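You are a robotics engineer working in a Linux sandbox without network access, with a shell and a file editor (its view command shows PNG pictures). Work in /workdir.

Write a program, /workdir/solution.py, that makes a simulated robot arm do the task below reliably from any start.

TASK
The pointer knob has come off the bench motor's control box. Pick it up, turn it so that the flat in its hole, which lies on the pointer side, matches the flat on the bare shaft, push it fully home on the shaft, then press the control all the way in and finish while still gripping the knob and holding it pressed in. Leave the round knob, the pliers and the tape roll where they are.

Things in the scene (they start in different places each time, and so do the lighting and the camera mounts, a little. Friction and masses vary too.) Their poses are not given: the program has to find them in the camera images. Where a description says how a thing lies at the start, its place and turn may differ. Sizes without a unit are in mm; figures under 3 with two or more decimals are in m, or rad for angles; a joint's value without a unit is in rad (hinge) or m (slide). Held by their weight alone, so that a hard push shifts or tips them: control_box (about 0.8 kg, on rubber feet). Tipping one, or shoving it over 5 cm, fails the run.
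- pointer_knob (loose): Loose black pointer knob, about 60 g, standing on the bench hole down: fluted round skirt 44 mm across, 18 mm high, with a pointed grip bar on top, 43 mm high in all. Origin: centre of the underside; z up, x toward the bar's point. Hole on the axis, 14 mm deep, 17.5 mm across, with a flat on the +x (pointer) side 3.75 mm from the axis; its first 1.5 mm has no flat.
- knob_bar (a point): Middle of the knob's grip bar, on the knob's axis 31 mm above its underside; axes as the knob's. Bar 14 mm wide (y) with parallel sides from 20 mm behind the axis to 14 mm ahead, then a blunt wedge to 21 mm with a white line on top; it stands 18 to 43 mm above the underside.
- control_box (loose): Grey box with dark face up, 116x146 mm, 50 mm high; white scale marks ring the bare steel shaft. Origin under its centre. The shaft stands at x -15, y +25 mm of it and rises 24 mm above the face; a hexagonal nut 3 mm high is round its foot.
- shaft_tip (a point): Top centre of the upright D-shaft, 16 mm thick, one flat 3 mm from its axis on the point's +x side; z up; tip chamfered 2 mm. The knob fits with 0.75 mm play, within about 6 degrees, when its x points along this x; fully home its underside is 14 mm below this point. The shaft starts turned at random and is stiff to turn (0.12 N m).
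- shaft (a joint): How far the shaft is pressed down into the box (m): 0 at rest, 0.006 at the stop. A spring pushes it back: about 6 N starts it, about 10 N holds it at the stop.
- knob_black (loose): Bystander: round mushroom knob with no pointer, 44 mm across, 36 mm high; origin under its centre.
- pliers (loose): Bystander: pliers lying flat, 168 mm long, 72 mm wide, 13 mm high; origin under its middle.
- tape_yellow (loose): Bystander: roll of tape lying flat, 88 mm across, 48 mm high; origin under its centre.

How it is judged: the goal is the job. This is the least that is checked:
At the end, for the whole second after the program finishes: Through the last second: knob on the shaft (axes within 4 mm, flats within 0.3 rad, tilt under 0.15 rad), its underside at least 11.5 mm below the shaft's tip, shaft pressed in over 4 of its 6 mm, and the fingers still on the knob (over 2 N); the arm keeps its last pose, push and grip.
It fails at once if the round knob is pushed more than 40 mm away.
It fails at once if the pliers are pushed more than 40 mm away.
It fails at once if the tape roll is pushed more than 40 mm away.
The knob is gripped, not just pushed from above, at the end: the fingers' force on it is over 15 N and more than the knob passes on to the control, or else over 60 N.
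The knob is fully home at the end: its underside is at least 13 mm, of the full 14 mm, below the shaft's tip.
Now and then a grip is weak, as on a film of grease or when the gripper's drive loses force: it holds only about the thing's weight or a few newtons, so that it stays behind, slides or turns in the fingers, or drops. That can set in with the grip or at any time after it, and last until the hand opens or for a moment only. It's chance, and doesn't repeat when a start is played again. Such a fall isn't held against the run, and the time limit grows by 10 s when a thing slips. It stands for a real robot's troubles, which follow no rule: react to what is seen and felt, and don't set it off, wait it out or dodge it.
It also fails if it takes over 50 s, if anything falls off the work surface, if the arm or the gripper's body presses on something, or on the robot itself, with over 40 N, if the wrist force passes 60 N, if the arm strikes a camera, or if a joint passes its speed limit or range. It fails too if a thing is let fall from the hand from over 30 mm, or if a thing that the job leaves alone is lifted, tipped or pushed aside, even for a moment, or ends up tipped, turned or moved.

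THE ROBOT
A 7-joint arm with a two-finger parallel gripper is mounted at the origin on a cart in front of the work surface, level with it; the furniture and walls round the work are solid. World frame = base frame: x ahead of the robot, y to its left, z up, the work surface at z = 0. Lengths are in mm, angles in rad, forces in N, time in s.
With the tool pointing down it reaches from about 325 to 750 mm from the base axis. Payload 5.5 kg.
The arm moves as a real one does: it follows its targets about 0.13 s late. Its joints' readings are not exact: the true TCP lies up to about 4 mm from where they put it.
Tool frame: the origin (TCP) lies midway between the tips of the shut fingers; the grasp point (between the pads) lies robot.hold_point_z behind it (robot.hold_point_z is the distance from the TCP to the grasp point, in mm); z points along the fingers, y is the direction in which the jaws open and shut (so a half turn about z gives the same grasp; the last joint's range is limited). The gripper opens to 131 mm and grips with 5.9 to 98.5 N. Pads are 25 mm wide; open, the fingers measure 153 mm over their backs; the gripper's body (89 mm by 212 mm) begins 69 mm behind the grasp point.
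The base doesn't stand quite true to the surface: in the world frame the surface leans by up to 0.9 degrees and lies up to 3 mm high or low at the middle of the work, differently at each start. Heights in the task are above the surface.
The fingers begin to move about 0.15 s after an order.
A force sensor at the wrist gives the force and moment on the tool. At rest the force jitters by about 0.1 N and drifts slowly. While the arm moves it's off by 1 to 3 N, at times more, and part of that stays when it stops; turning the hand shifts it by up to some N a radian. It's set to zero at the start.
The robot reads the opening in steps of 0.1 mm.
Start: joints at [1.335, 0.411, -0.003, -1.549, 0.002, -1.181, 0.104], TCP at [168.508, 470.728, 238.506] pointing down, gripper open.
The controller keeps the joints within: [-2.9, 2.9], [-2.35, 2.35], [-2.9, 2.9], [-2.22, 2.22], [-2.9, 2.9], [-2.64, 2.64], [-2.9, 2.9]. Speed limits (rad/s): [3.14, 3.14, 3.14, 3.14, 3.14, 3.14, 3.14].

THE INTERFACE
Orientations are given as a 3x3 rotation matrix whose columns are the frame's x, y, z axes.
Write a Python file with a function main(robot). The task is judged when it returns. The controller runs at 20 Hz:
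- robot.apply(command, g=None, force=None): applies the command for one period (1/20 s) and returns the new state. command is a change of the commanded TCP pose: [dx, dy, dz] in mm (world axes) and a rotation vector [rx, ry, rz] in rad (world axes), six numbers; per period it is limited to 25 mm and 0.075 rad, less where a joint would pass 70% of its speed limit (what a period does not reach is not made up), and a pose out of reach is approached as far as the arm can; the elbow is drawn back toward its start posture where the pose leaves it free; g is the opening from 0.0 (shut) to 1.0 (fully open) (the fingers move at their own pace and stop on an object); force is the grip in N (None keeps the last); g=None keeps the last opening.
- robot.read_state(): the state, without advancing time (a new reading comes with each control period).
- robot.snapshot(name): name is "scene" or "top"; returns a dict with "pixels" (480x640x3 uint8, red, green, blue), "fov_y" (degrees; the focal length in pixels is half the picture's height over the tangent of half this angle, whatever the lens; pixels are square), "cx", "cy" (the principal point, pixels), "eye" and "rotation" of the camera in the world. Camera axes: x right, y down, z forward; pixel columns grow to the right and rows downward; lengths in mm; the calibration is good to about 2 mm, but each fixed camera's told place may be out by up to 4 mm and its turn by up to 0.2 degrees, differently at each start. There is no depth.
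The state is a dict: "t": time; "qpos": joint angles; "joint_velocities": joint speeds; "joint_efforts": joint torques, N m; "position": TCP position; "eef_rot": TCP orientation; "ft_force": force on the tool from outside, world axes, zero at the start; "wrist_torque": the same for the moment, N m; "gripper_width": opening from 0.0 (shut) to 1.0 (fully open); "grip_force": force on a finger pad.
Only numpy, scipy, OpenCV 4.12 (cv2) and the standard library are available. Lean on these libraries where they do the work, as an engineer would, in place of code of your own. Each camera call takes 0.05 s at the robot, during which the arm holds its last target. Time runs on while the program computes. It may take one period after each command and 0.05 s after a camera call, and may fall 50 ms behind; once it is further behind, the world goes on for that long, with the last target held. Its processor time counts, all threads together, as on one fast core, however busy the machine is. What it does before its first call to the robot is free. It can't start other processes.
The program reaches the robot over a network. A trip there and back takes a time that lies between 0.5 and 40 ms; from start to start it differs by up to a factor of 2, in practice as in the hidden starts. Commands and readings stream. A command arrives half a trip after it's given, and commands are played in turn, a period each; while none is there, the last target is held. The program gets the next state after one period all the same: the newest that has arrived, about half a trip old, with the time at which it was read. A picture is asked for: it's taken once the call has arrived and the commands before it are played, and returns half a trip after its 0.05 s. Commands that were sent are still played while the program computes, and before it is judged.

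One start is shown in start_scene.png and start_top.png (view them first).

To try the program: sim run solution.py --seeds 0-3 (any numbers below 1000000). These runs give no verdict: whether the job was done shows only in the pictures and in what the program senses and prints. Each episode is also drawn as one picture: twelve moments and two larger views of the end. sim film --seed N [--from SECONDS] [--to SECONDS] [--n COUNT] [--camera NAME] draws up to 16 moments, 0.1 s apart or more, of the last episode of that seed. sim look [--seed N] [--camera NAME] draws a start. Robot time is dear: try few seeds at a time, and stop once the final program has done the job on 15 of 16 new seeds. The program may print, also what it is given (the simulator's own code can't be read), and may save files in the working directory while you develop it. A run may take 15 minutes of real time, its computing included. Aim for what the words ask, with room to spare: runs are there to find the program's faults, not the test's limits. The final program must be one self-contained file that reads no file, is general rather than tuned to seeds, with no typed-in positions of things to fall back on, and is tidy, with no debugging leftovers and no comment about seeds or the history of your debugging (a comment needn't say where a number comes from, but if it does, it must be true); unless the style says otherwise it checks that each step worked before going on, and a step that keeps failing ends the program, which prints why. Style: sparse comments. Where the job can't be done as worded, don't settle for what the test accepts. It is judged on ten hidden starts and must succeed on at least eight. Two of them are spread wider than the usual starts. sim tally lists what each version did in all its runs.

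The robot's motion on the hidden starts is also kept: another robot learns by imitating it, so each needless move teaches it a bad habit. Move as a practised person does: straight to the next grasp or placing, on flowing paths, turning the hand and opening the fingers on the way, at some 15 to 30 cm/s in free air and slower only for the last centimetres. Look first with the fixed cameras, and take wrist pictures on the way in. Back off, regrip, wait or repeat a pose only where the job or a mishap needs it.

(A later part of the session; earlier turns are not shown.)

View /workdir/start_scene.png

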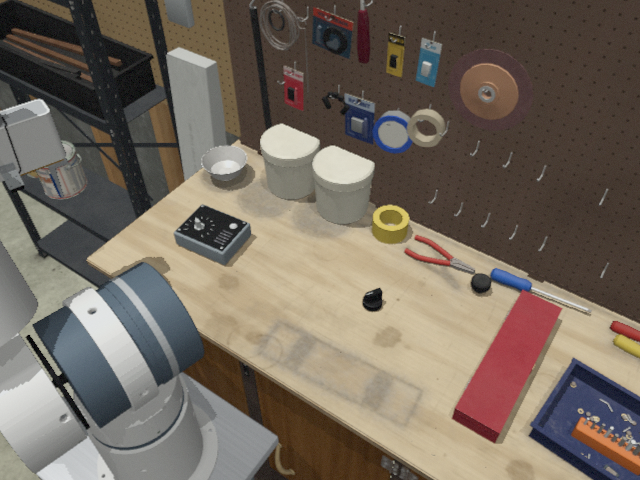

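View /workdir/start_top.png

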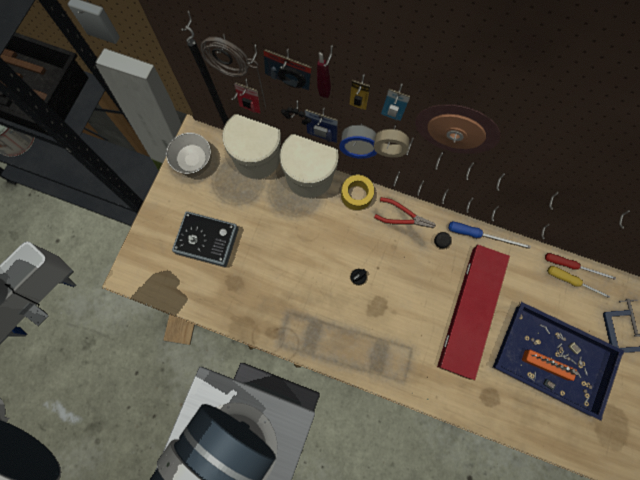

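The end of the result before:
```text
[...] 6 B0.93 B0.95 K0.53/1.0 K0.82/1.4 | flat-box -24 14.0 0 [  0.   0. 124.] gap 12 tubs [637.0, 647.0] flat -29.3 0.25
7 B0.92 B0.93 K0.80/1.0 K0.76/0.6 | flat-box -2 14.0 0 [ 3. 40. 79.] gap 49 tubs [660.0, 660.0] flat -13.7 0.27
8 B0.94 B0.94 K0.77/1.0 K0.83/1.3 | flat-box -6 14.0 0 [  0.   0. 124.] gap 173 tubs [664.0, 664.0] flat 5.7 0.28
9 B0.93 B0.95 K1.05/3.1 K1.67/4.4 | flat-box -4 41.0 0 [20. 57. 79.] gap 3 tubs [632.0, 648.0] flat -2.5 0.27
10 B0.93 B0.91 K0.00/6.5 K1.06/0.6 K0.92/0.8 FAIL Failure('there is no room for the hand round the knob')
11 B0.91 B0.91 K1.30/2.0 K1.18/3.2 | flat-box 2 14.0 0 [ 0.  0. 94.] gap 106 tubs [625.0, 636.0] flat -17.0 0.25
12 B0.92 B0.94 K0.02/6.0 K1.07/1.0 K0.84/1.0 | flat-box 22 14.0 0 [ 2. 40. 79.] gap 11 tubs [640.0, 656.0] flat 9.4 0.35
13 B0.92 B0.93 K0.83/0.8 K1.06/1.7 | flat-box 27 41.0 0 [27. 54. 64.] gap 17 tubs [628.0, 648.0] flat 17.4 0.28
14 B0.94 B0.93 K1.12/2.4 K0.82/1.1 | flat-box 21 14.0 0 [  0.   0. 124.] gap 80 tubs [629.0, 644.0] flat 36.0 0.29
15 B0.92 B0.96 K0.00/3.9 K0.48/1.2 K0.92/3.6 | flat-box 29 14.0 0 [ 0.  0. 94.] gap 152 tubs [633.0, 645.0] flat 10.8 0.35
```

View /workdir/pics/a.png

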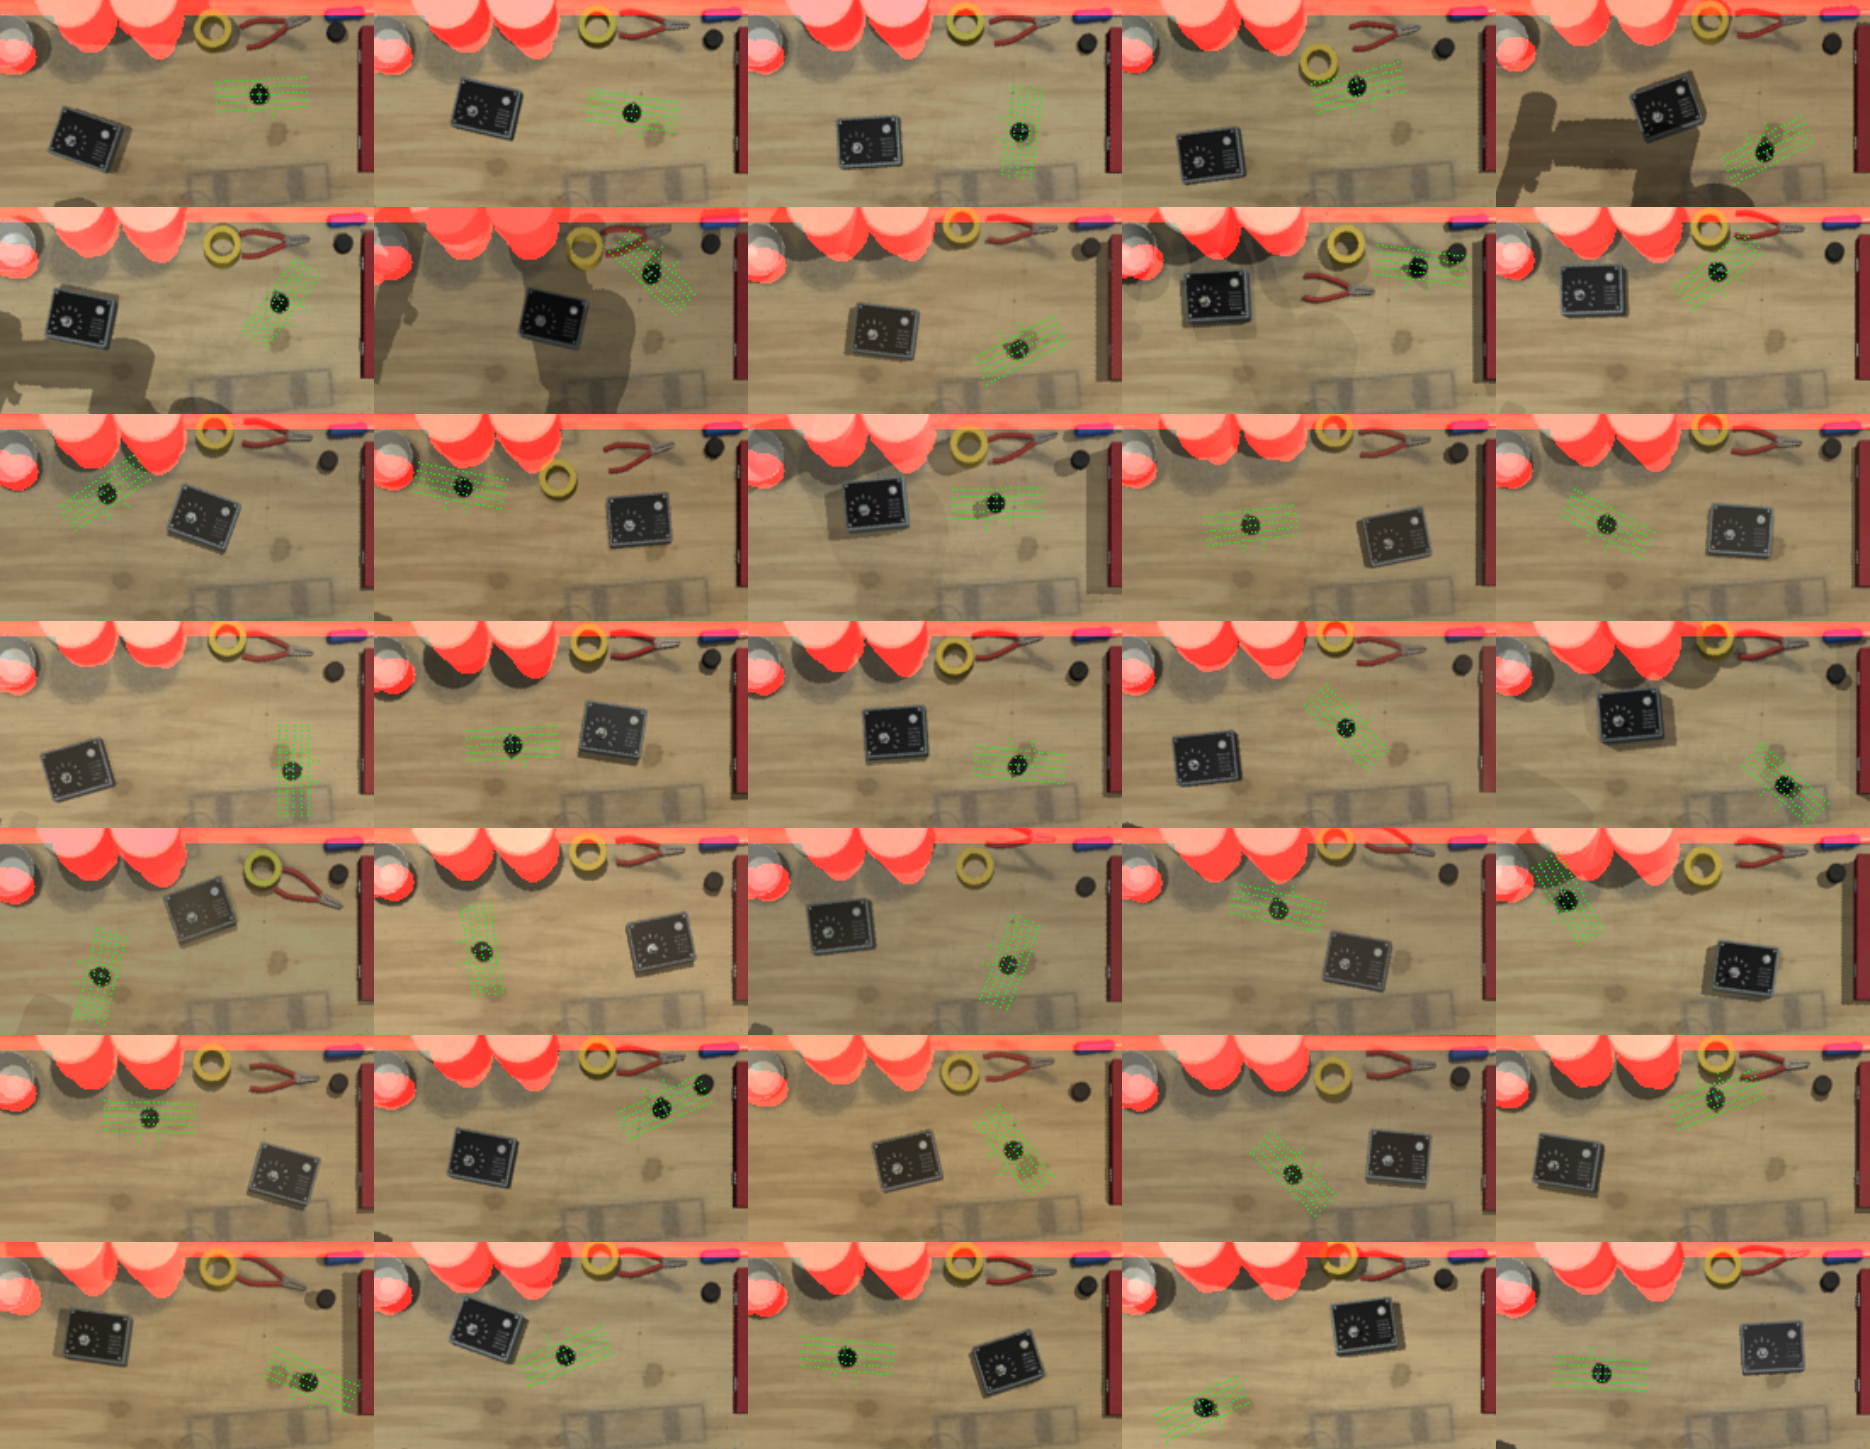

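```bash
cd /workdir; cat solution.py
```

```bash
cd /workdir; diff dev/v15of16.py solution.py; cat dev/p5.py; cat dev/ed.py
```

```text
"""Fit the pointer knob on the control box's D-shaft and hold the control pressed in.

Lengths are in mm, angles in rad, forces in N, times in s.
"""
from dataclasses import dataclass
from itertools import product

import cv2
import numpy as np
from scipy.interpolate import BSpline
from scipy.ndimage import map_coordinates, uniform_filter1d
from scipy.optimize import least_squares
from scipy.spatial.transform import Rotation

cv2.setNumThreads(1)

DT = 0.05
UP = np.array([0.0, 0.0, 1.0])
CAMERAS = ("scene", "top")
AREA = np.array([[280.0, -440.0], [770.0, 440.0]])

FACE_Z, TIP_Z = 50.0, 74.0
SHAFT_ON_BOX = np.array([-15.0, 25.0])
HOLE_DEPTH, TRAVEL = 14.0, 6.0
SKIRT_R = 21.6
TUB_Z = 148.0

FULL_OPEN, GRIP_FORCE = 131.0, 70.0
BODY_ABOVE_TCP = 80.0
START_TCP = np.array([168.508, 470.728, 238.506])
WRIST_RANGE = 2.8
SPEED, ACCEL, TURN_SPEED, FEED = 280.0, 700.0, 1.35, 22.0


class Failure(Exception):
    """The job cannot go on."""


class Mishap(Exception):
    """The knob has to be picked up anew."""


# ---------------------------------------------------------------- geometry

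def rot2(a):
    return np.array([[np.cos(a), -np.sin(a)], [np.sin(a), np.cos(a)]])


def heading(a):
    return np.array([np.cos(a), np.sin(a), 0.0])


def azimuth(p):
    return np.arctan2(p[1], p[0])


def wrap(a):
    return (a + np.pi) % (2 * np.pi) - np.pi


def tool_rotation(yaw):
    return np.c_[heading(yaw), heading(yaw - np.pi / 2), -UP]


def circle(r, n=20, phase=0.0):
    a = phase + np.arange(n) * 2 * np.pi / n
    return r * np.c_[np.cos(a), np.sin(a)]


def rect(x0, x1, y0, y1):
    return np.array([[x0, y0], [x1, y0], [x1, y1], [x0, y1]], float)


def d_shape(r, flat):
    a = np.linspace(np.arccos(flat / r), 2 * np.pi - np.arccos(flat / r), 14)
    return r * np.c_[np.cos(a), np.sin(a)]


def bar_shape(tail, half, tip):
    return np.array([[tail, -half], [14, -half], [tip, -1.5], [tip, 1.5], [14, half], [tail, half]])


def placed(outline, z, origin, yaw):
    out = np.empty((len(outline), 3))
    out[:, :2] = outline @ rot2(yaw).T
    out[:, 2] = z
    return out + origin


def disc(r):
    return cv2.getStructuringElement(cv2.MORPH_ELLIPSE, (2 * r + 1, 2 * r + 1))


# ---------------------------------------------------------------- cameras

class View:
    def __init__(self, shot):
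        self.rgb = shot["pixels"]
        self.gray = cv2.cvtColor(self.rgb, cv2.COLOR_RGB2GRAY).astype(np.float32)
        self.eye, self.R = np.array(shot["eye"], float), np.array(shot["rotation"], float)
        self.f = self.rgb.shape[0] / 2 / np.tan(np.radians(shot["fov_y"]) / 2)
        self.c = np.array([shot["cx"], shot["cy"]], float) - 0.5

    def project(self, p, shift=0.0, turn=None):
        q = (p - self.eye - shift) @ self.R
        if turn is not None:
            q = q + np.cross(turn, q)
        return self.c + self.f * q[..., :2] / q[..., 2:]

    def along_ray(self, p, z):
        return self.eye + (p - self.eye) * (z - self.eye[2]) / (p[2] - self.eye[2])

    def plan(self, image, corner, size, step, yaw=0.0):
        """Resample onto a level plane: columns along the yawed x, rows along y."""
        K = np.array([[self.f, 0, self.c[0]], [0, self.f, self.c[1]], [0, 0, 1]])
        A = np.c_[step * heading(yaw), step * heading(yaw + np.pi / 2), corner - self.eye]
        return cv2.warpPerspective(image, K @ self.R.T @ A, size,
                                   flags=cv2.INTER_LINEAR | cv2.WARP_INVERSE_MAP)

    def area_plan(self, image, z, step):
        size = tuple(((AREA[1] - AREA[0]) / step).astype(int).tolist())
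        return self.plan(image, np.r_[AREA[0], z], size, step)


class Patch:
    """A small window of a picture, and a supersampled canvas to draw a model of it on."""
    FINE, FACETS = 8, 24
    NORMALS = circle(1.0, FACETS)

    def __init__(self, view, centre, half):
        self.view, self.n = view, 2 * half + 1
        self.corner = np.round(view.project(centre)).astype(int) - half
        middle = tuple((self.corner + half).astype(float))
        self.gray = cv2.getRectSubPix(view.gray, (self.n, self.n), middle).ravel()
        self.grid = np.mgrid[-half:half + 1, -half:half + 1][::-1].reshape(2, -1).T
        i = np.arange(self.n * self.FINE) // self.FINE
        self.cell = (i[:, None] * self.n + i).ravel()
        self.canvas = np.zeros((len(i), len(i)), np.uint8)

    def fixed_point(self, p):
        return np.round(((self.view.project(p) - self.corner + 0.5) * self.FINE - 0.5) * 16).astype(np.int32)

    def fill(self, outline, label):
        cv2.fillConvexPoly(self.canvas, self.fixed_point(outline), label, shift=4)

    def wall(self, low, high, label):
        """Draw the facets that face the camera, labelled by their direction."""
        nxt = (np.arange(len(low)) + 1) % len(low)
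        normal = np.cross(low[nxt] - low, high - low)
        facet = np.round(np.arctan2(normal[:, 1], normal[:, 0]) / (2 * np.pi) * self.FACETS) % self.FACETS
        a, b = self.fixed_point(low), self.fixed_point(high)
        quads = np.stack([a, a[nxt], b[nxt], b], 1)
        for i in np.flatnonzero(((self.view.eye - low) * normal).sum(1) > 0):
            cv2.fillConvexPoly(self.canvas, quads[i], label + int(facet[i]), shift=4)

    def develop(self, shades):
        """Each pixel's share of each shading term; clears the canvas."""
        count = np.bincount(self.cell * len(shades) + self.canvas.ravel(), minlength=self.n ** 2 * len(shades))
        self.canvas[:] = 0
        share = count.reshape(self.n, self.n, -1) @ shades / self.FINE ** 2
        return cv2.GaussianBlur(share, (5, 5), 0.6).reshape(self.n ** 2, -1)

    def near(self, p, pixels):
        return np.linalg.norm(self.grid + self.corner + self.n // 2 - self.view.project(p), axis=1) < pixels


def shade(terms, gray, ridge):
    return np.linalg.solve(terms.T @ terms + np.diag(ridge), terms.T @ gray)


def refine(residual, x, steps):
    def jacobian(x):
        return np.stack([(residual(x + d) - residual(x - d)) / (2 * d.sum()) for d in np.diag(steps)], 1)
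    return least_squares(residual, x, jacobian, x_scale=steps, max_nfev=6, ftol=1e-2).x


def best_angle(residual, count):
    return min(np.arange(count) * 2 * np.pi / count, key=lambda a: np.square(residual(a)).sum())


# ---------------------------------------------------------------- the control box

MARKS = [rect(28, 35 if i % 5 else 38, -1, 1) @ rot2(np.radians(27 * i)).T for i in range(-5, 6)]
NUT = circle(13.0, 6, np.pi / 2)
SHAFT, SHAFT_TOP = d_shape(8.0, 2.7), d_shape(6.7, 1.1)


def face_picture():
    """The middle 98 x 128 mm of the box's face, a pixel to the mm."""
    shapes = [(m + SHAFT_ON_BOX, 0.8) for m in MARKS + [NUT]] + [(circle(10) + [25, -45], 1.0)]
    shapes += [(circle(3.5) + at, 0.9) for at in rect(-46, 46, -61, 61)]
    shapes += [(rect(x - 1.2, x + 1.2, -59, -31), 0.35) for x in range(-34, 3, 9)]
    fine = np.zeros((128 * 8, 98 * 8), np.float32)
    for outline, value in shapes:
        cv2.fillConvexPoly(fine, np.round(((outline + [49, 64]) * 8 - 0.5) * 16).astype(np.int32), value, shift=4)
    return cv2.GaussianBlur(cv2.resize(fine, (98, 128), interpolation=cv2.INTER_AREA), (0, 0), 1.5)


FACE = face_picture()
FACE_COARSE = cv2.resize(FACE, (49, 64), interpolation=cv2.INTER_AREA)

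# Terms: face, marks, nut's top, shaft's top, steel sides and their shading along x and y.
STEEL_SIDES = np.c_[np.zeros((Patch.FACETS, 4)), np.ones(Patch.FACETS), Patch.NORMALS]
SHAFT_SHADES = np.r_[np.eye(4, 7), STEEL_SIDES, 0.55 * STEEL_SIDES + 0.45 * np.eye(7)[3]]


def peaks(score, count, spacing):
    score = score.copy()
    for _ in range(count):
        _, value, _, at = cv2.minMaxLoc(score)
        yield value, np.array(at, float)
        cv2.circle(score, at, spacing, float(score.min()), -1)


def without_glare(plan, step):
    size = int(30 / step) | 1
    return cv2.morphologyEx(plan, cv2.MORPH_TOPHAT, np.ones((size, size), np.uint8))


def match_face(view, centre, yaw):
    corner = placed(np.array([[-78.5, -93.5]]), 0, centre, yaw)[0]
    plan = without_glare(view.plan(view.gray, corner, (79, 94), 2.0, yaw), 2.0)
    _, score, _, at = cv2.minMaxLoc(cv2.matchTemplate(plan, FACE_COARSE, cv2.TM_CCOEFF_NORMED))
    return score, placed(2.0 * np.array([at]) - 30.5, 0, centre, yaw)[0], yaw


def align_face(view, centre, yaw):
    corner = placed(np.array([[-58.5, -73.5]]), 0, centre, yaw)[0]
    plan = without_glare(view.plan(view.gray, corner, (118, 148), 1.0, yaw), 1.0)
    foot = placed(SHAFT_ON_BOX[None], 0, centre, yaw)[0]
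    tip = view.along_ray(foot + (TIP_Z - FACE_Z) * UP, FACE_Z)
    ends = [tuple(np.round((p - corner)[:2] @ rot2(yaw)).astype(int).tolist()) for p in (foot, tip)]
    mask = cv2.line(np.ones(plan.shape, np.uint8), *ends, 0, 22)
    try:
        score, M = cv2.findTransformECC(FACE, plan, np.float32([[1, 0, 10], [0, 1, 10]]),
                                        cv2.MOTION_EUCLIDEAN, (3, 30, 1e-4), mask, 1)
    except cv2.error:
        return 0.0, centre, yaw
    return score, placed((M @ [48.5, 63.5, 1])[None], 0, corner, yaw)[0], yaw + np.arctan2(M[1, 0], M[0, 0])


def shaft_residual(patch, weight, foot, box_yaw, flat):
    for mark in MARKS:
        patch.fill(placed(mark, 0, foot, box_yaw), 1)
    nut = placed(NUT, 2, foot, box_yaw)
    patch.wall(nut - 2 * UP, nut, 4)
    patch.fill(nut, 2)
    shoulder, top = placed(SHAFT, 21.5, foot, flat), placed(SHAFT_TOP, 23.5, foot, flat)
    patch.wall(placed(SHAFT, 2, foot, flat), shoulder, 4)
    patch.wall(shoulder, top, 4 + Patch.FACETS)
    patch.fill(top, 3)
    terms = patch.develop(SHAFT_SHADES)
    terms, gray = np.c_[terms, terms[:, :1] * patch.grid] * weight[:, None], patch.gray * weight
    levels = shade(terms, gray, [1e-3] * 5 + [0.05] * 2 + [50] * 2)
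    return (terms @ levels - gray) / np.ptp(patch.gray[weight > 0])


def find_flat(views, feet, box_yaw):
    fits = []
    for view, foot, trust in zip(views, feet, (1.0, 0.6)):
        patch = Patch(view, foot + 10 * UP, 10)
        fits.append((patch, 1.0 * (patch.near(foot, 7) | patch.near(foot + 22 * UP, 5)), foot, trust))

    def residual(x):
        parts = [trust * shaft_residual(patch, weight, foot + np.r_[shift, 0], box_yaw, x[0])
                 for (patch, weight, foot, trust), shift in zip(fits, x[1:].reshape(2, 2))]
        return np.concatenate(parts + [0.15 * x[1:]])

    start = best_angle(lambda a: residual(np.r_[a, np.zeros(4)]), 24)
    return refine(residual, np.r_[start, np.zeros(4)], [0.15, 0.4, 0.4, 0.4, 0.4])[0]


@dataclass
class Box:
    centre: np.ndarray
    yaw: float
    foot: np.ndarray
    pixels: list
    flat: float


def find_box(views):
    top = views[1]
    darkness = -cv2.blur(top.area_plan(top.rgb, FACE_Z, 4.0).max(2).astype(np.float32), (29, 29),
                         borderType=cv2.BORDER_REPLICATE)
    darkness[:, -15:] = darkness.min()
    for _, at in peaks(darkness, 5, 15):
        rough = np.r_[AREA[0] + 4.0 * at, FACE_Z]
        _, centre, yaw = max((match_face(top, rough, a) for a in np.radians(np.arange(-180, 180, 6))),
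                             key=lambda m: m[0])
        fits = [align_face(v, *match_face(v, centre, yaw)[1:]) for v in views]
        if min(f[0] for f in fits) > 0.6:
            feet = [placed(SHAFT_ON_BOX[None], 0, c, a)[0] for _, c, a in fits]
            yaw = np.mean([f[2] for f in fits])
            return Box(fits[0][1], yaw, np.mean(feet, 0), [v.project(p) for v, p in zip(views, feet)],
                       find_flat(views, feet, yaw))
    raise Failure("the control box is not to be seen")


# ---------------------------------------------------------------- the knob

SKIRT, SKIRT_TOP = circle(SKIRT_R), circle(20.4)
BAR, BAR_TOP, LINE = bar_shape(-18.9, 6.3, 19.6), bar_shape(-17.9, 5.5, 18.6), rect(2, 18.1, -1.35, 1.35)

# Terms: backdrop, black, white line, lit from above, bar's top, side shading along x and y.
KNOB_SHADES = np.r_[[[1, 0, 0, 0, 0, 0, 0], [0, 1, 0, 1, 0, 0, 0], [0, 1, 0, 1, 1, 0, 0], [0, 1, 1, 1, 1, 0, 0]],
                    np.c_[np.tile([0, 1, 0, 0, 0], (Patch.FACETS, 1)), Patch.NORMALS]]


def draw_knob(patch, base, yaw):
    for layers, label in ((((SKIRT, 0), (SKIRT, 14.4), (SKIRT_TOP, 18)), 1),
                          (((BAR, 18), (BAR, 41.5), (BAR_TOP, 42.4)), 2)):
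        rings = [placed(outline, z, base, yaw) for outline, z in layers]
        patch.wall(rings[0], rings[1], 4)
        patch.wall(rings[1], rings[2], 4)
        patch.fill(rings[2], label)
    patch.fill(placed(LINE, 42.4, base, yaw), 3)
    return patch.develop(KNOB_SHADES)


def fit_knob(view, base, yaw=None):
    """Returns the base, the yaw, the white line's brightness and the misfit."""
    patch = Patch(view, base + 20 * UP, 17)
    level = np.median(patch.gray)
    backdrop = np.full_like(patch.gray, level)

    def compare(x):
        terms = draw_knob(patch, np.r_[x[:2], base[2]], x[2])
        gray = patch.gray - terms[:, 0] * backdrop
        levels = shade(terms[:, 1:], gray, [1e-3, 1e-2, 0.5, 0.5, 0.5, 0.5])
        levels[1] = max(levels[1], 0)
        return (terms[:, 1:] @ levels - gray) / level, levels[1] / level, terms[:, 0]

    if yaw is None:
        x = np.r_[base[:2], best_angle(lambda a: compare(np.r_[base[:2], a])[0], 18)]
    else:
        starts = [np.r_[base[:2] + shift, yaw] for shift in product((-10, -5, 0, 5, 10), repeat=2)]
        x = min(starts, key=lambda x: np.square(compare(x)[0]).sum())
    x = refine(lambda x: compare(x)[0], x, [0.5, 0.5, 0.04])
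    covered = cv2.dilate((compare(x)[2] < 0.995).astype(np.uint8).reshape(patch.n, -1), disc(1))
    backdrop = cv2.inpaint(patch.gray.astype(np.uint8).reshape(patch.n, -1), covered, 2, cv2.INPAINT_NS).ravel()
    if yaw is None:
        x[2] += best_angle(lambda a: compare(x + [0, 0, a])[0], 8)
    x = refine(lambda x: compare(x)[0], x, [0.5, 0.5, 0.04])
    residual, line, _ = compare(x)
    return np.r_[x[:2], base[2]], x[2], line, residual @ residual


def dark_spots(view, z):
    """How much darker than its surroundings a knob-sized disc is, all over the work area."""
    plan = np.log(view.area_plan(view.gray, z, 2.0) + 20)
    spots = cv2.morphologyEx(plan, cv2.MORPH_BLACKHAT, np.ones((33, 33), np.uint8))
    return cv2.filter2D(spots, -1, disc(10) / disc(10).sum())


@dataclass
class Knob:
    base: np.ndarray
    yaw: float
    pixels: list


def find_knob(views, box):
    scene, top = views
    spots, scene_spots = dark_spots(top, 14.0), dark_spots(scene, 14.0)
    outline = placed(rect(-60, 60, -75, 75), 0, top.along_ray(box.centre, 14.0), box.yaw)
    cv2.fillConvexPoly(spots, ((outline[:, :2] - AREA[0]) / 2).astype(np.int32), 0)
    for _, at in peaks(np.minimum(spots, 1.5 * cv2.dilate(scene_spots, disc(4))), 5, 18):
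        base, yaw, line, misfit = fit_knob(top, np.r_[AREA[0] + 2.0 * at, 0.0])
        if line < 0.35 or misfit > 8:
            continue
        side, side_yaw, side_line, side_misfit = fit_knob(scene, base, yaw)
        if side_line > 0.2 and side_misfit < 10 and abs(wrap(side_yaw - yaw)) < 0.3:
< truncated lines 374-633 >
...            raise Mishap("the hand bumped into something")

    def touch_down(self, lowest, speed):
        self.settle(20)
        rest = self.force[2]
        while self.force[2] - rest < 3.5 and self.tcp[2] > lowest:
            self.step(self.goal - speed * DT * UP)
        self.step(np.r_[self.goal[:2], self.tcp[2]])

    def close(self):
        for i in range(24):
            before = self.width
            self.step(opening=0.0)
            if i > 4 and abs(self.width - before) < 0.15:
                break

    def open(self, opening):
        self.held_width = None
        for _ in range(20):
            self.step(opening=opening)
            if self.width > opening - 3:
                break


# ---------------------------------------------------------------- planning

HAND = np.concatenate([np.mgrid[-34:34.1:17, -106:106.1:10.6].reshape(2, -1).T, rect(-58, -45, -25, 25)])
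FINGERS = np.array([[x, y] for x in (-12, 0, 12) for y in (-52, -42, 42, 52)], float)


def clearance(distance, outline, at, yaw):
    cells = (placed(outline, 0, at, yaw)[:, :2] - AREA[0]) / 4.0
    return map_coordinates(distance, cells.T[::-1], order=1, mode="nearest").min()


def choose_grasp(arm, views, room, box, knob):
    """By the bar if the wrist's range and the room beside the hand allow, else by the skirt."""
    clutter = clutter_map(views[1], knob)
    options = [(14.0, 42.0, 26.5, a) for a in (0, np.pi)]
    options += [(41.0, 68.0, 3.0, a) for a in np.radians(np.arange(0, 360, 10))]
    rated = []
    for (width, opening, height, angle), offset in product(options, (0, -5, 5)):
        pick_wrist = wrap(knob.yaw + angle - azimuth(knob.base))
        place_wrist = wrap(box.flat + angle - azimuth(box.foot))
        # A few degrees out of reach do no harm on the bar: closing squares the knob with the jaws.
        pick = azimuth(knob.base) + np.clip(pick_wrist, -WRIST_RANGE, WRIST_RANGE)
        place = azimuth(box.foot) + place_wrist
        grasp = Grasp(width, opening, height, offset, pick, place)
        if abs(place_wrist) > WRIST_RANGE - 0.35 or (grasp.by_skirt and abs(pick_wrist) > WRIST_RANGE):
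            continue
        cost = 0.5 * abs(pick - arm.goal_yaw) + abs(place - pick) + 3.2 * abs(offset)
        gap = clearance(room, HAND + [offset, 0], knob.base, pick)
        if grasp.by_skirt:
            gap = min(gap, clearance(room, HAND + [offset, 0], box.foot, place))
            cost += 10 + 0.6 * max(0, 10 - clearance(clutter, FINGERS, knob.base, pick))
            # Jaws in line with the camera would hide the skirt.
            cost += 2 * np.sin(place - azimuth(views[0].eye - box.foot)) ** 6
        if gap > (-3 if offset else 3):
            rated.append((cost + 3 * max(0, 12 - gap) + 0.05 * max(0, 30 - gap), grasp))
    if not rated:
        raise Failure("there is no room for the hand round the knob")
    return min(rated, key=lambda r: r[0])[1]


def waypoint(start, end):
    """A point on the way that keeps the hand well out from the base."""
    point = (start + 2 * end) / 3
    point[:2] *= max(1.0, 400 / np.linalg.norm(point[:2]))
    return point


def choose_lookout(scene, box, knob, grasp):
    """The knob's pose on the way in, near the shaft, where its skirt shows against something light."""
    bench = np.median(scene.area_plan(scene.gray, 0.0, 8.0))
    murky = (scene.gray < 0.36 * bench).astype(np.uint8)
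    corners = np.concatenate([placed(rect(-58, 58, -73, 73), z, box.centre, box.yaw) for z in (0, -FACE_Z)])
    cv2.fillConvexPoly(murky, cv2.convexHull(scene.project(corners).astype(np.int32)), 1)
    murky = cv2.dilate(murky, disc(5))
    back = heading(azimuth(knob.base - box.foot))
    unturned = grasp.pick_yaw - grasp.place_yaw
    options = [(short + rise + 80 * abs(turn) * (1 if 0 <= turn / (unturned + 1e-9) <= 1 else 3), short, rise, turn)
               for short in (0, 20, 40, 60, 90) for rise in (40, 55, 70, 85, 100) for turn in (0, -0.3, 0.3, -0.6, 0.6)]
    for _, short, rise, turn in sorted(options):
        base = np.r_[box.foot[:2], TIP_Z + rise] + short * back
        u, v = scene.project(placed(SKIRT, 0, base, 0)).astype(int).T
        yaw = grasp.place_yaw + turn
        if murky[v, u].any() or abs(yaw - azimuth(base)) > WRIST_RANGE:
            continue
        if edge_strength(skirt_edge(scene, base, yaw, grasp)[1]) > (2.5 if grasp.by_skirt else 9):
            return base, yaw
    return np.r_[box.foot[:2], TIP_Z + 45], grasp.place_yaw


# ---------------------------------------------------------------- the job

def grip(arm, grasp):
    for _ in range(3):
        arm.close()
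        on_skirt = not grasp.by_skirt and 25 < arm.width < 46
        if abs(arm.width - grasp.width) < 3 and arm.firm:
            arm.held_width = arm.width
            return
        if arm.width < grasp.width - 3:
            break
        arm.open(arm.width + 10)
        if on_skirt:
            arm.move([arm.goal + 5 * UP], arm.goal_yaw)
    raise Mishap(f"no firm grip on the knob, the fingers being {arm.width:.0f} mm apart")


def pick(arm, survey, grasp):
    base = survey.knob_base(survey.u) + grasp.offset * heading(grasp.pick_yaw)
    target = base + (9.0 if grasp.by_skirt else grasp.height) * UP
    route = [target]
    if np.linalg.norm((arm.goal - base)[:2]) > 30:
        over = np.r_[base[:2], 150.0]
        route = [waypoint(arm.goal, over), over, target]
    elif arm.goal[2] > target[2] + 20:
        route = [np.r_[base[:2], arm.goal[2] - 10], target]
    arm.move(route, grasp.pick_yaw, grasp.opening)
    if grasp.by_skirt:
        arm.touch_down(base[2] - 10, 10.0)
        arm.step(arm.goal + grasp.height * UP)
    grip(arm, grasp)
    shot = arm.view("scene")
    survey.gripped_at = arm.tcp, arm.yaw
    return shot


def carry(arm, survey, grasp, lookout, shot_at_grip):
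    base, yaw = lookout
    target = base + grasp.height * UP
    over = np.r_[arm.goal[:2], TIP_Z + 35 + grasp.height]
    arm.move([over, over + 0.45 * (target - over) + 10 * UP, target], yaw)
    survey.sight(*shot_at_grip, grasp, False)
    arm.settle(25)
    survey.sight(*arm.view("scene"), grasp, True)
    survey.update()


def spiral(t):
    angle = np.sqrt(60 * t)
    return 0.42 * angle * heading(angle)[:2]


def sweep(t):
    """A widening twist to and fro."""
    return min(0.2 + 0.15 * t, 0.8) * np.sin(2 * np.pi * (np.sqrt(1 + 1.6 * t) - 1))


def approach(arm, survey, grasp):
    """Bring the knob down toward the shaft's tip, without stopping. Returns the load read in free air."""
    free_push = arm.force[2]
    start = survey.tcp_at_tip(grasp.place_yaw) + (16 if survey.slipped else 9) * UP
    # The arm wanders for a moment after a bend, so the last stretch is straight.
    over = np.r_[start[:2], max(start[2] + 24, arm.goal[2] - 12)]
    arm.move([over, start + 14 * UP, start], grasp.place_yaw, end_speed=FEED)
    loads = [arm.load]
    for _ in range(4):
        arm.step(arm.goal - FEED * DT * UP)
        loads.append(arm.load)
    rest = np.median(loads, 0)
    if rest[2] > free_push + 3:
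        rest[2] = free_push
    return rest


def insert(arm, survey, rest, regrip_z, trust_depth):
    """Feed the knob over the shaft, feeling for the fit. Returns the TCP's height at which it is home.

    While the knob is held up, the shaft's spring keeps a light push on it and snaps in once the fit is found.
    Home is known by the depth or, failing that, by the flats resisting a twist. None means a weak grip.
    """
    yaw = arm.goal_yaw
    tip_z = survey.tcp_at_tip(yaw)[2]
    aim = centre = arm.goal[:2]
    give, z, twist = np.zeros(2), arm.goal[2], 0.0
    last_z = onset = arm.tcp[2]
    circled, swept, slid, blocked, keyed = 0.0, 0.0, 0.0, False, False
    deadline = arm.state["t"] + 10
    while arm.state["t"] < deadline:
        if not arm.firm and (blocked or z < regrip_z):
            return None
        *sideways, push, torque = arm.load - rest
        side = np.linalg.norm(sideways)
        give = give + 1.5 * DT * np.array(sideways) * np.clip(side - 1.2, 0, 6) / (side + 1e-6)
        keyed = keyed or abs(torque) > 0.09
        if keyed:
            twist += 6 * DT * (torque - np.clip(torque, -0.03, 0.03))

        # Going down against a drag is the knob sliding up in a slippery grip, not the shaft going in.
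        if 1.0 < push - 0.6 * side < 3.5:
            slid = np.clip(slid + last_z - arm.tcp[2], 0, 8.5)
        last_z = arm.tcp[2]
        if push < 4.5:
            onset = last_z
        depth = tip_z - last_z

        if push < (3.0 if blocked else 4.0):
            if depth > HOLE_DEPTH + 16:
                raise Mishap("the knob missed the shaft")
            if blocked and side > 2:
                give = give + (arm.tcp - arm.goal)[:2]
            blocked = False
            z -= FEED * DT
        else:
            if not blocked:
                blocked, z = True, last_z - 3
                if trust_depth and survey.touch is None and depth < 6:
                    survey.touch = arm.tcp, arm.yaw
                    survey.update()
                    *aim, tip_z = survey.tcp_at_tip(yaw)
            deep = trust_depth and max(tip_z - onset, tip_z - last_z - 3.5) - slid > HOLE_DEPTH - 3.5
            if (deep or keyed) and push > (7.0 if swept else 4.5) and side < 4 and abs(torque) < 0.07:
                return min(onset - 0.5, last_z + 5)
            if push > 15:
                z = max(z, last_z - 0.5)
            z += DT * (np.clip(0.4 * (push - 10), 0, 5) + np.clip(3 * (push - 7.5), -8, 0))
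            gap = np.linalg.norm(aim - centre)
            if gap > 0.5 and not (keyed or deep):
                centre = centre + (aim - centre) * min(1, 8 * DT / gap)
            elif not (keyed or deep):
                # A side load means the tip has found the hole's mouth, and only the flats are left to match.
                circled += DT if side < 2.5 else 0
                swept += DT
                twist = sweep(swept)
        wrist = np.clip(yaw + twist - azimuth(centre), -WRIST_RANGE, WRIST_RANGE)
        arm.step(np.r_[centre + spiral(circled) + give, z], azimuth(centre) + wrist)
    if keyed and blocked:
        return min(onset, last_z + 5)
    raise Mishap("the knob would not go on the shaft")


def press(arm, rest, home):
    """Push the control to its stop. Returns whether it gave as far as it should and push and grip hold."""
    short_of_stop = home - TRAVEL + 1.4
    z, steady, last_z = max(arm.goal[2], short_of_stop), 0, np.inf
    deadline = arm.state["t"] + 5
    while steady < 7 and arm.firm and arm.state["t"] < deadline and home - arm.tcp[2] < TRAVEL + 3.5:
        push = arm.force[2] - rest[2]
        sinking, last_z = last_z - arm.tcp[2] > 6 * DT, arm.tcp[2]
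        if z > short_of_stop and push < 11:
            z = max(z - 14 * DT, short_of_stop)
        elif not sinking:
            # The stop is very stiff, so the last of the travel is crept through.
            z -= DT * np.clip(0.35 * (np.clip(push, 18, 26) - push), -5, 3)
        arm.step(np.r_[arm.goal[:2], z])
        steady = steady + 1 if 14 < push < 32 else 0
    return steady == 7 and arm.weak_periods == 0 and home - arm.tcp[2] > TRAVEL - 2.5


def fit_and_press(arm, survey, grasp, regrip_z):
    rest = approach(arm, survey, grasp)
    for attempt in range(4):
        home = insert(arm, survey, rest, regrip_z, trust_depth=attempt == 0)
        if home is not None and press(arm, rest, home):
            depth = survey.tcp_at_tip(arm.yaw)[2] - home
            sign = "flats felt to engage" if attempt else f"about {depth:.0f} mm down the shaft"
            print(f"Done: the knob is home ({sign}) and the control is held {home - arm.tcp[2]:.1f} mm in, "
                  f"with a push of {arm.force[2] - rest[2]:.0f} N and a grip of {arm.state['grip_force']:.0f} N.")
            return
        print(f"At {arm.state['t']:.1f} s the grip or the push did not hold; gripping anew on the shaft.")
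        arm.move([np.r_[arm.goal[:2], min(regrip_z, arm.tcp[2] + 4)]], arm.goal_yaw)
        arm.open(grasp.width + 8)
        arm.move([np.r_[arm.goal[:2], regrip_z]], arm.goal_yaw)
        grip(arm, grasp)
    raise Failure("the control will not stay pressed in")


def set_down(arm, survey, grasp):
    """Put the knob back where it was found, allowing for its hanging low in the fingers."""
    tcp, here = survey.gripped_at[0], arm.tcp
    hang = 18 if abs(arm.width - grasp.width) < 3 else 42
    high = TIP_Z + 25 + hang + grasp.height
    route = [here + 25 * UP, np.r_[here[:2], max(high, here[2] + 40)], np.r_[tcp[:2], high], tcp + hang * UP]
    arm.move(route, grasp.pick_yaw)
    arm.touch_down(tcp[2] - 8, 15.0)
    arm.open(grasp.opening)


def stand_aside(arm, grasp, places):
    """Take the arm out of the cameras' way to the places."""
    aside = 450 * heading(min(max(map(azimuth, places)) + 0.65, azimuth(START_TCP))) + 220 * UP
    yaw = arm.goal_yaw + azimuth(aside) - azimuth(arm.goal)
    over = np.r_[arm.goal[:2], 190]
    arm.move([over, waypoint(over, aside), aside], yaw, grasp.opening)
    arm.settle(50)


def look(arm, box=None):
    views = [arm.view(name)[0] for name in CAMERAS]
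    box = box or find_box(views)
    knob = find_knob(views, box)
    if knob is None:
        raise Failure("the pointer knob is not to be seen standing on the bench")
    return views, box, knob


def run(arm):
    views, box, knob = look(arm)
    room, backdrop = room_map(views, box), views[0]
    grasp = choose_grasp(arm, views, room, box, knob)
    for _ in range(5):
        survey = Survey(views, box, knob)
        lookout = choose_lookout(backdrop, box, knob, grasp)
        at_box = False
        try:
            shot = pick(arm, survey, grasp)
            # At this height the fingers can take the knob whether it stands on the tip or is home.
            regrip_z = survey.tcp_at_tip(grasp.place_yaw)[2] - HOLE_DEPTH / 2
            carry(arm, survey, grasp, lookout, shot)
            at_box = True
            fit_and_press(arm, survey, grasp, regrip_z)
            return
        except Mishap as mishap:
            print(f"At {arm.state['t']:.1f} s {mishap}.")
        if arm.held_width:
            barely_lifted = np.linalg.norm(arm.tcp - survey.gripped_at[0]) < 65
            arm.held_width = None
            arm.close()
            if arm.width > 8:
                set_down(arm, survey, grasp)
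            elif barely_lifted and not grasp.by_skirt:
                # It has stayed behind, right under the hand and square with the jaws.
                arm.open(grasp.opening)
                continue
        stand_aside(arm, grasp, [arm.goal, box.foot] if at_box else [arm.goal])
        views, box, knob = look(arm, None if at_box else box)
        grasp = choose_grasp(arm, views, room, box, knob)
    raise Failure("five tries have gone wrong")


def main(robot):
    try:
        run(Arm(robot))
    except (Failure, Mishap) as failure:
        print(f"Stopped: {failure}.")
```

```text
134a135
>         self.grid = np.mgrid[-half:half + 1, -half:half + 1][::-1].reshape(2, -1).T
163,165c164
<         v, u = np.divmod(np.arange(self.n ** 2), self.n)
<         at = self.view.project(p) - self.corner
<         return np.hypot(u - at[0], v - at[1]) < pixels
---
>         return np.linalg.norm(self.grid + self.corner + self.n // 2 - self.view.project(p), axis=1) < pixels
215a215,219
> def without_glare(plan, step):
>     size = int(30 / step) | 1
>     return cv2.morphologyEx(plan, cv2.MORPH_TOPHAT, np.ones((size, size), np.uint8))
> 
> 
218c222
<     plan = view.plan(view.gray, corner, (79, 94), 2.0, yaw)
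---
>     plan = without_glare(view.plan(view.gray, corner, (79, 94), 2.0, yaw), 2.0)
225c229
<     plan = view.plan(view.gray, corner, (118, 148), 1.0, yaw)
---
>     plan = without_glare(view.plan(view.gray, corner, (118, 148), 1.0, yaw), 1.0)
248,249c252,254
<     terms, gray = patch.develop(SHAFT_SHADES) * weight[:, None], patch.gray * weight
<     levels = shade(terms, gray, [1e-3] * 5 + [0.05] * 2)
---
>     terms = patch.develop(SHAFT_SHADES)
>     terms, gray = np.c_[terms, terms[:, :1] * patch.grid] * weight[:, None], patch.gray * weight
>     levels = shade(terms, gray, [1e-3] * 5 + [0.05] * 2 + [50] * 2)
287c292
<         if min(f[0] for f in fits) > 0.7:
---
>         if min(f[0] for f in fits) > 0.6:
329c334,338
<     x = np.r_[base[:2], yaw if yaw is not None else best_angle(lambda a: compare(np.r_[base[:2], a])[0], 18)]
---
>     if yaw is None:
>         x = np.r_[base[:2], best_angle(lambda a: compare(np.r_[base[:2], a])[0], 18)]
>     else:
>         starts = [np.r_[base[:2] + shift, yaw] for shift in product((-10, -5, 0, 5, 10), repeat=2)]
>         x = min(starts, key=lambda x: np.square(compare(x)[0]).sum())
378c387
< def room_map(views):
---
> def room_map(views, box):
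380,385c389,398
<     pale = []
<     for view in views:
<         colour = view.area_plan(view.rgb, TUB_Z, 4.0) / bench_colour(view)
<         pale.append((colour[..., 2] > 1.11 * colour[..., 0]) & (colour[..., 2] > 1.18))
<     tall = cv2.morphologyEx(cv2.morphologyEx((pale[0] & pale[1]).astype(np.uint8), cv2.MORPH_OPEN, disc(7)),
<                             cv2.MORPH_CLOSE, disc(2))
---
>     walls, lids = True, True
>     for view, z in product(views, (60.0, TUB_Z)):
>         colour = cv2.blur(view.area_plan(view.rgb, z, 4.0), (3, 3)) / bench_colour(view)
>         pale = colour[..., 2] > 1.14 * colour[..., 0]
>         walls = walls & pale
>         if z == TUB_Z:
>             lids = lids & pale & (colour[..., 2] > 1.18)
>     outline = (placed(rect(-65, 65, -80, 80), 0, box.centre, box.yaw)[:, :2] - AREA[0]) / 4
>     tall = cv2.fillConvexPoly((walls | lids).astype(np.uint8), outline.astype(np.int32), 0)
>     tall = cv2.morphologyEx(tall, cv2.MORPH_OPEN, disc(8))
920c933
<     room, backdrop = room_map(views), views[0]
---
>     room, backdrop = room_map(views, box), views[0]
import sys,time,pickle,glob; sys.path[:0]=['dev','.']
from common import load; from solution import *; import solution as S
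class A: goal_yaw=1.228
ims=[]; L=[]
np.set_printoptions(precision=2,suppress=True,linewidth=200)
oa,ok=S.align_face,S.fit_knob
def af(*a): r=oa(*a); L.append('B%.2f'%r[0]); return r
def fk(*a): r=ok(*a); L.append('K%.2f/%.1f'%r[2:]); return r
S.align_face,S.fit_knob=af,fk
for k in [112]+list(range(200,230))+(list(range(16)) if len(sys.argv)>1 else []):
    views=[View(load(k)[n]) for n in CAMERAS]; L.clear(); im=views[1].area_plan(views[1].rgb,25,4.).copy(); t=time.process_time()
    try:
        box=find_box(views); knob=find_knob(views,box); room=room_map(views,box); g=choose_grasp(A,views,room,box,knob); lo=choose_lookout(views[0],box,knob,g)
        print(k,*L,'| flat-box %.0f'%np.degrees(wrap(box.flat-box.yaw)),g.width,g.offset,(lo[0]-box.foot).round(),'gap %.0f'%clearance(room,HAND,knob.base,g.pick_yaw),'tubs',[float(600+clearance(room,np.zeros((1,2)),np.array([600.,y,0]),0).round()) for y in (75,236)],'flat %.1f'%np.degrees(wrap(box.flat)),'%.2f'%(time.process_time()-t))
        im[room<=0,0]=255
        for p in (placed(HAND,0,knob.base,g.pick_yaw)[:,:2]-AREA[0])/4:
            if 0<=p[0]<im.shape[1] and 0<=p[1]<im.shape[0]: im[int(p[1]),int(p[0])]=(0,255,0)
    except Exception as e: print(k,*L,'FAIL',repr(e))
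    ims.append(cv2.resize(im.transpose(1,0,2)[::-1,::-1],None,fx=1.7,fy=1.7))
ims=(ims+[ims[0]]*4)[:35]
cv2.imwrite('pics/a.png',np.vstack([np.hstack(ims[i*5:i*5+5]) for i in range(7)])[...,::-1])
s=open('/workdir/solution.py').read()
def rep(a,b):
    global s
    assert s.count(a)==1,(a,s.count(a)); s=s.replace(a,b)
def between(a,b,new):
    global s
    i=s.index(a); j=s.index(b,i); s=s[:i]+new+s[j:]
def save(): open('/workdir/solution.py','w').write(s)
```

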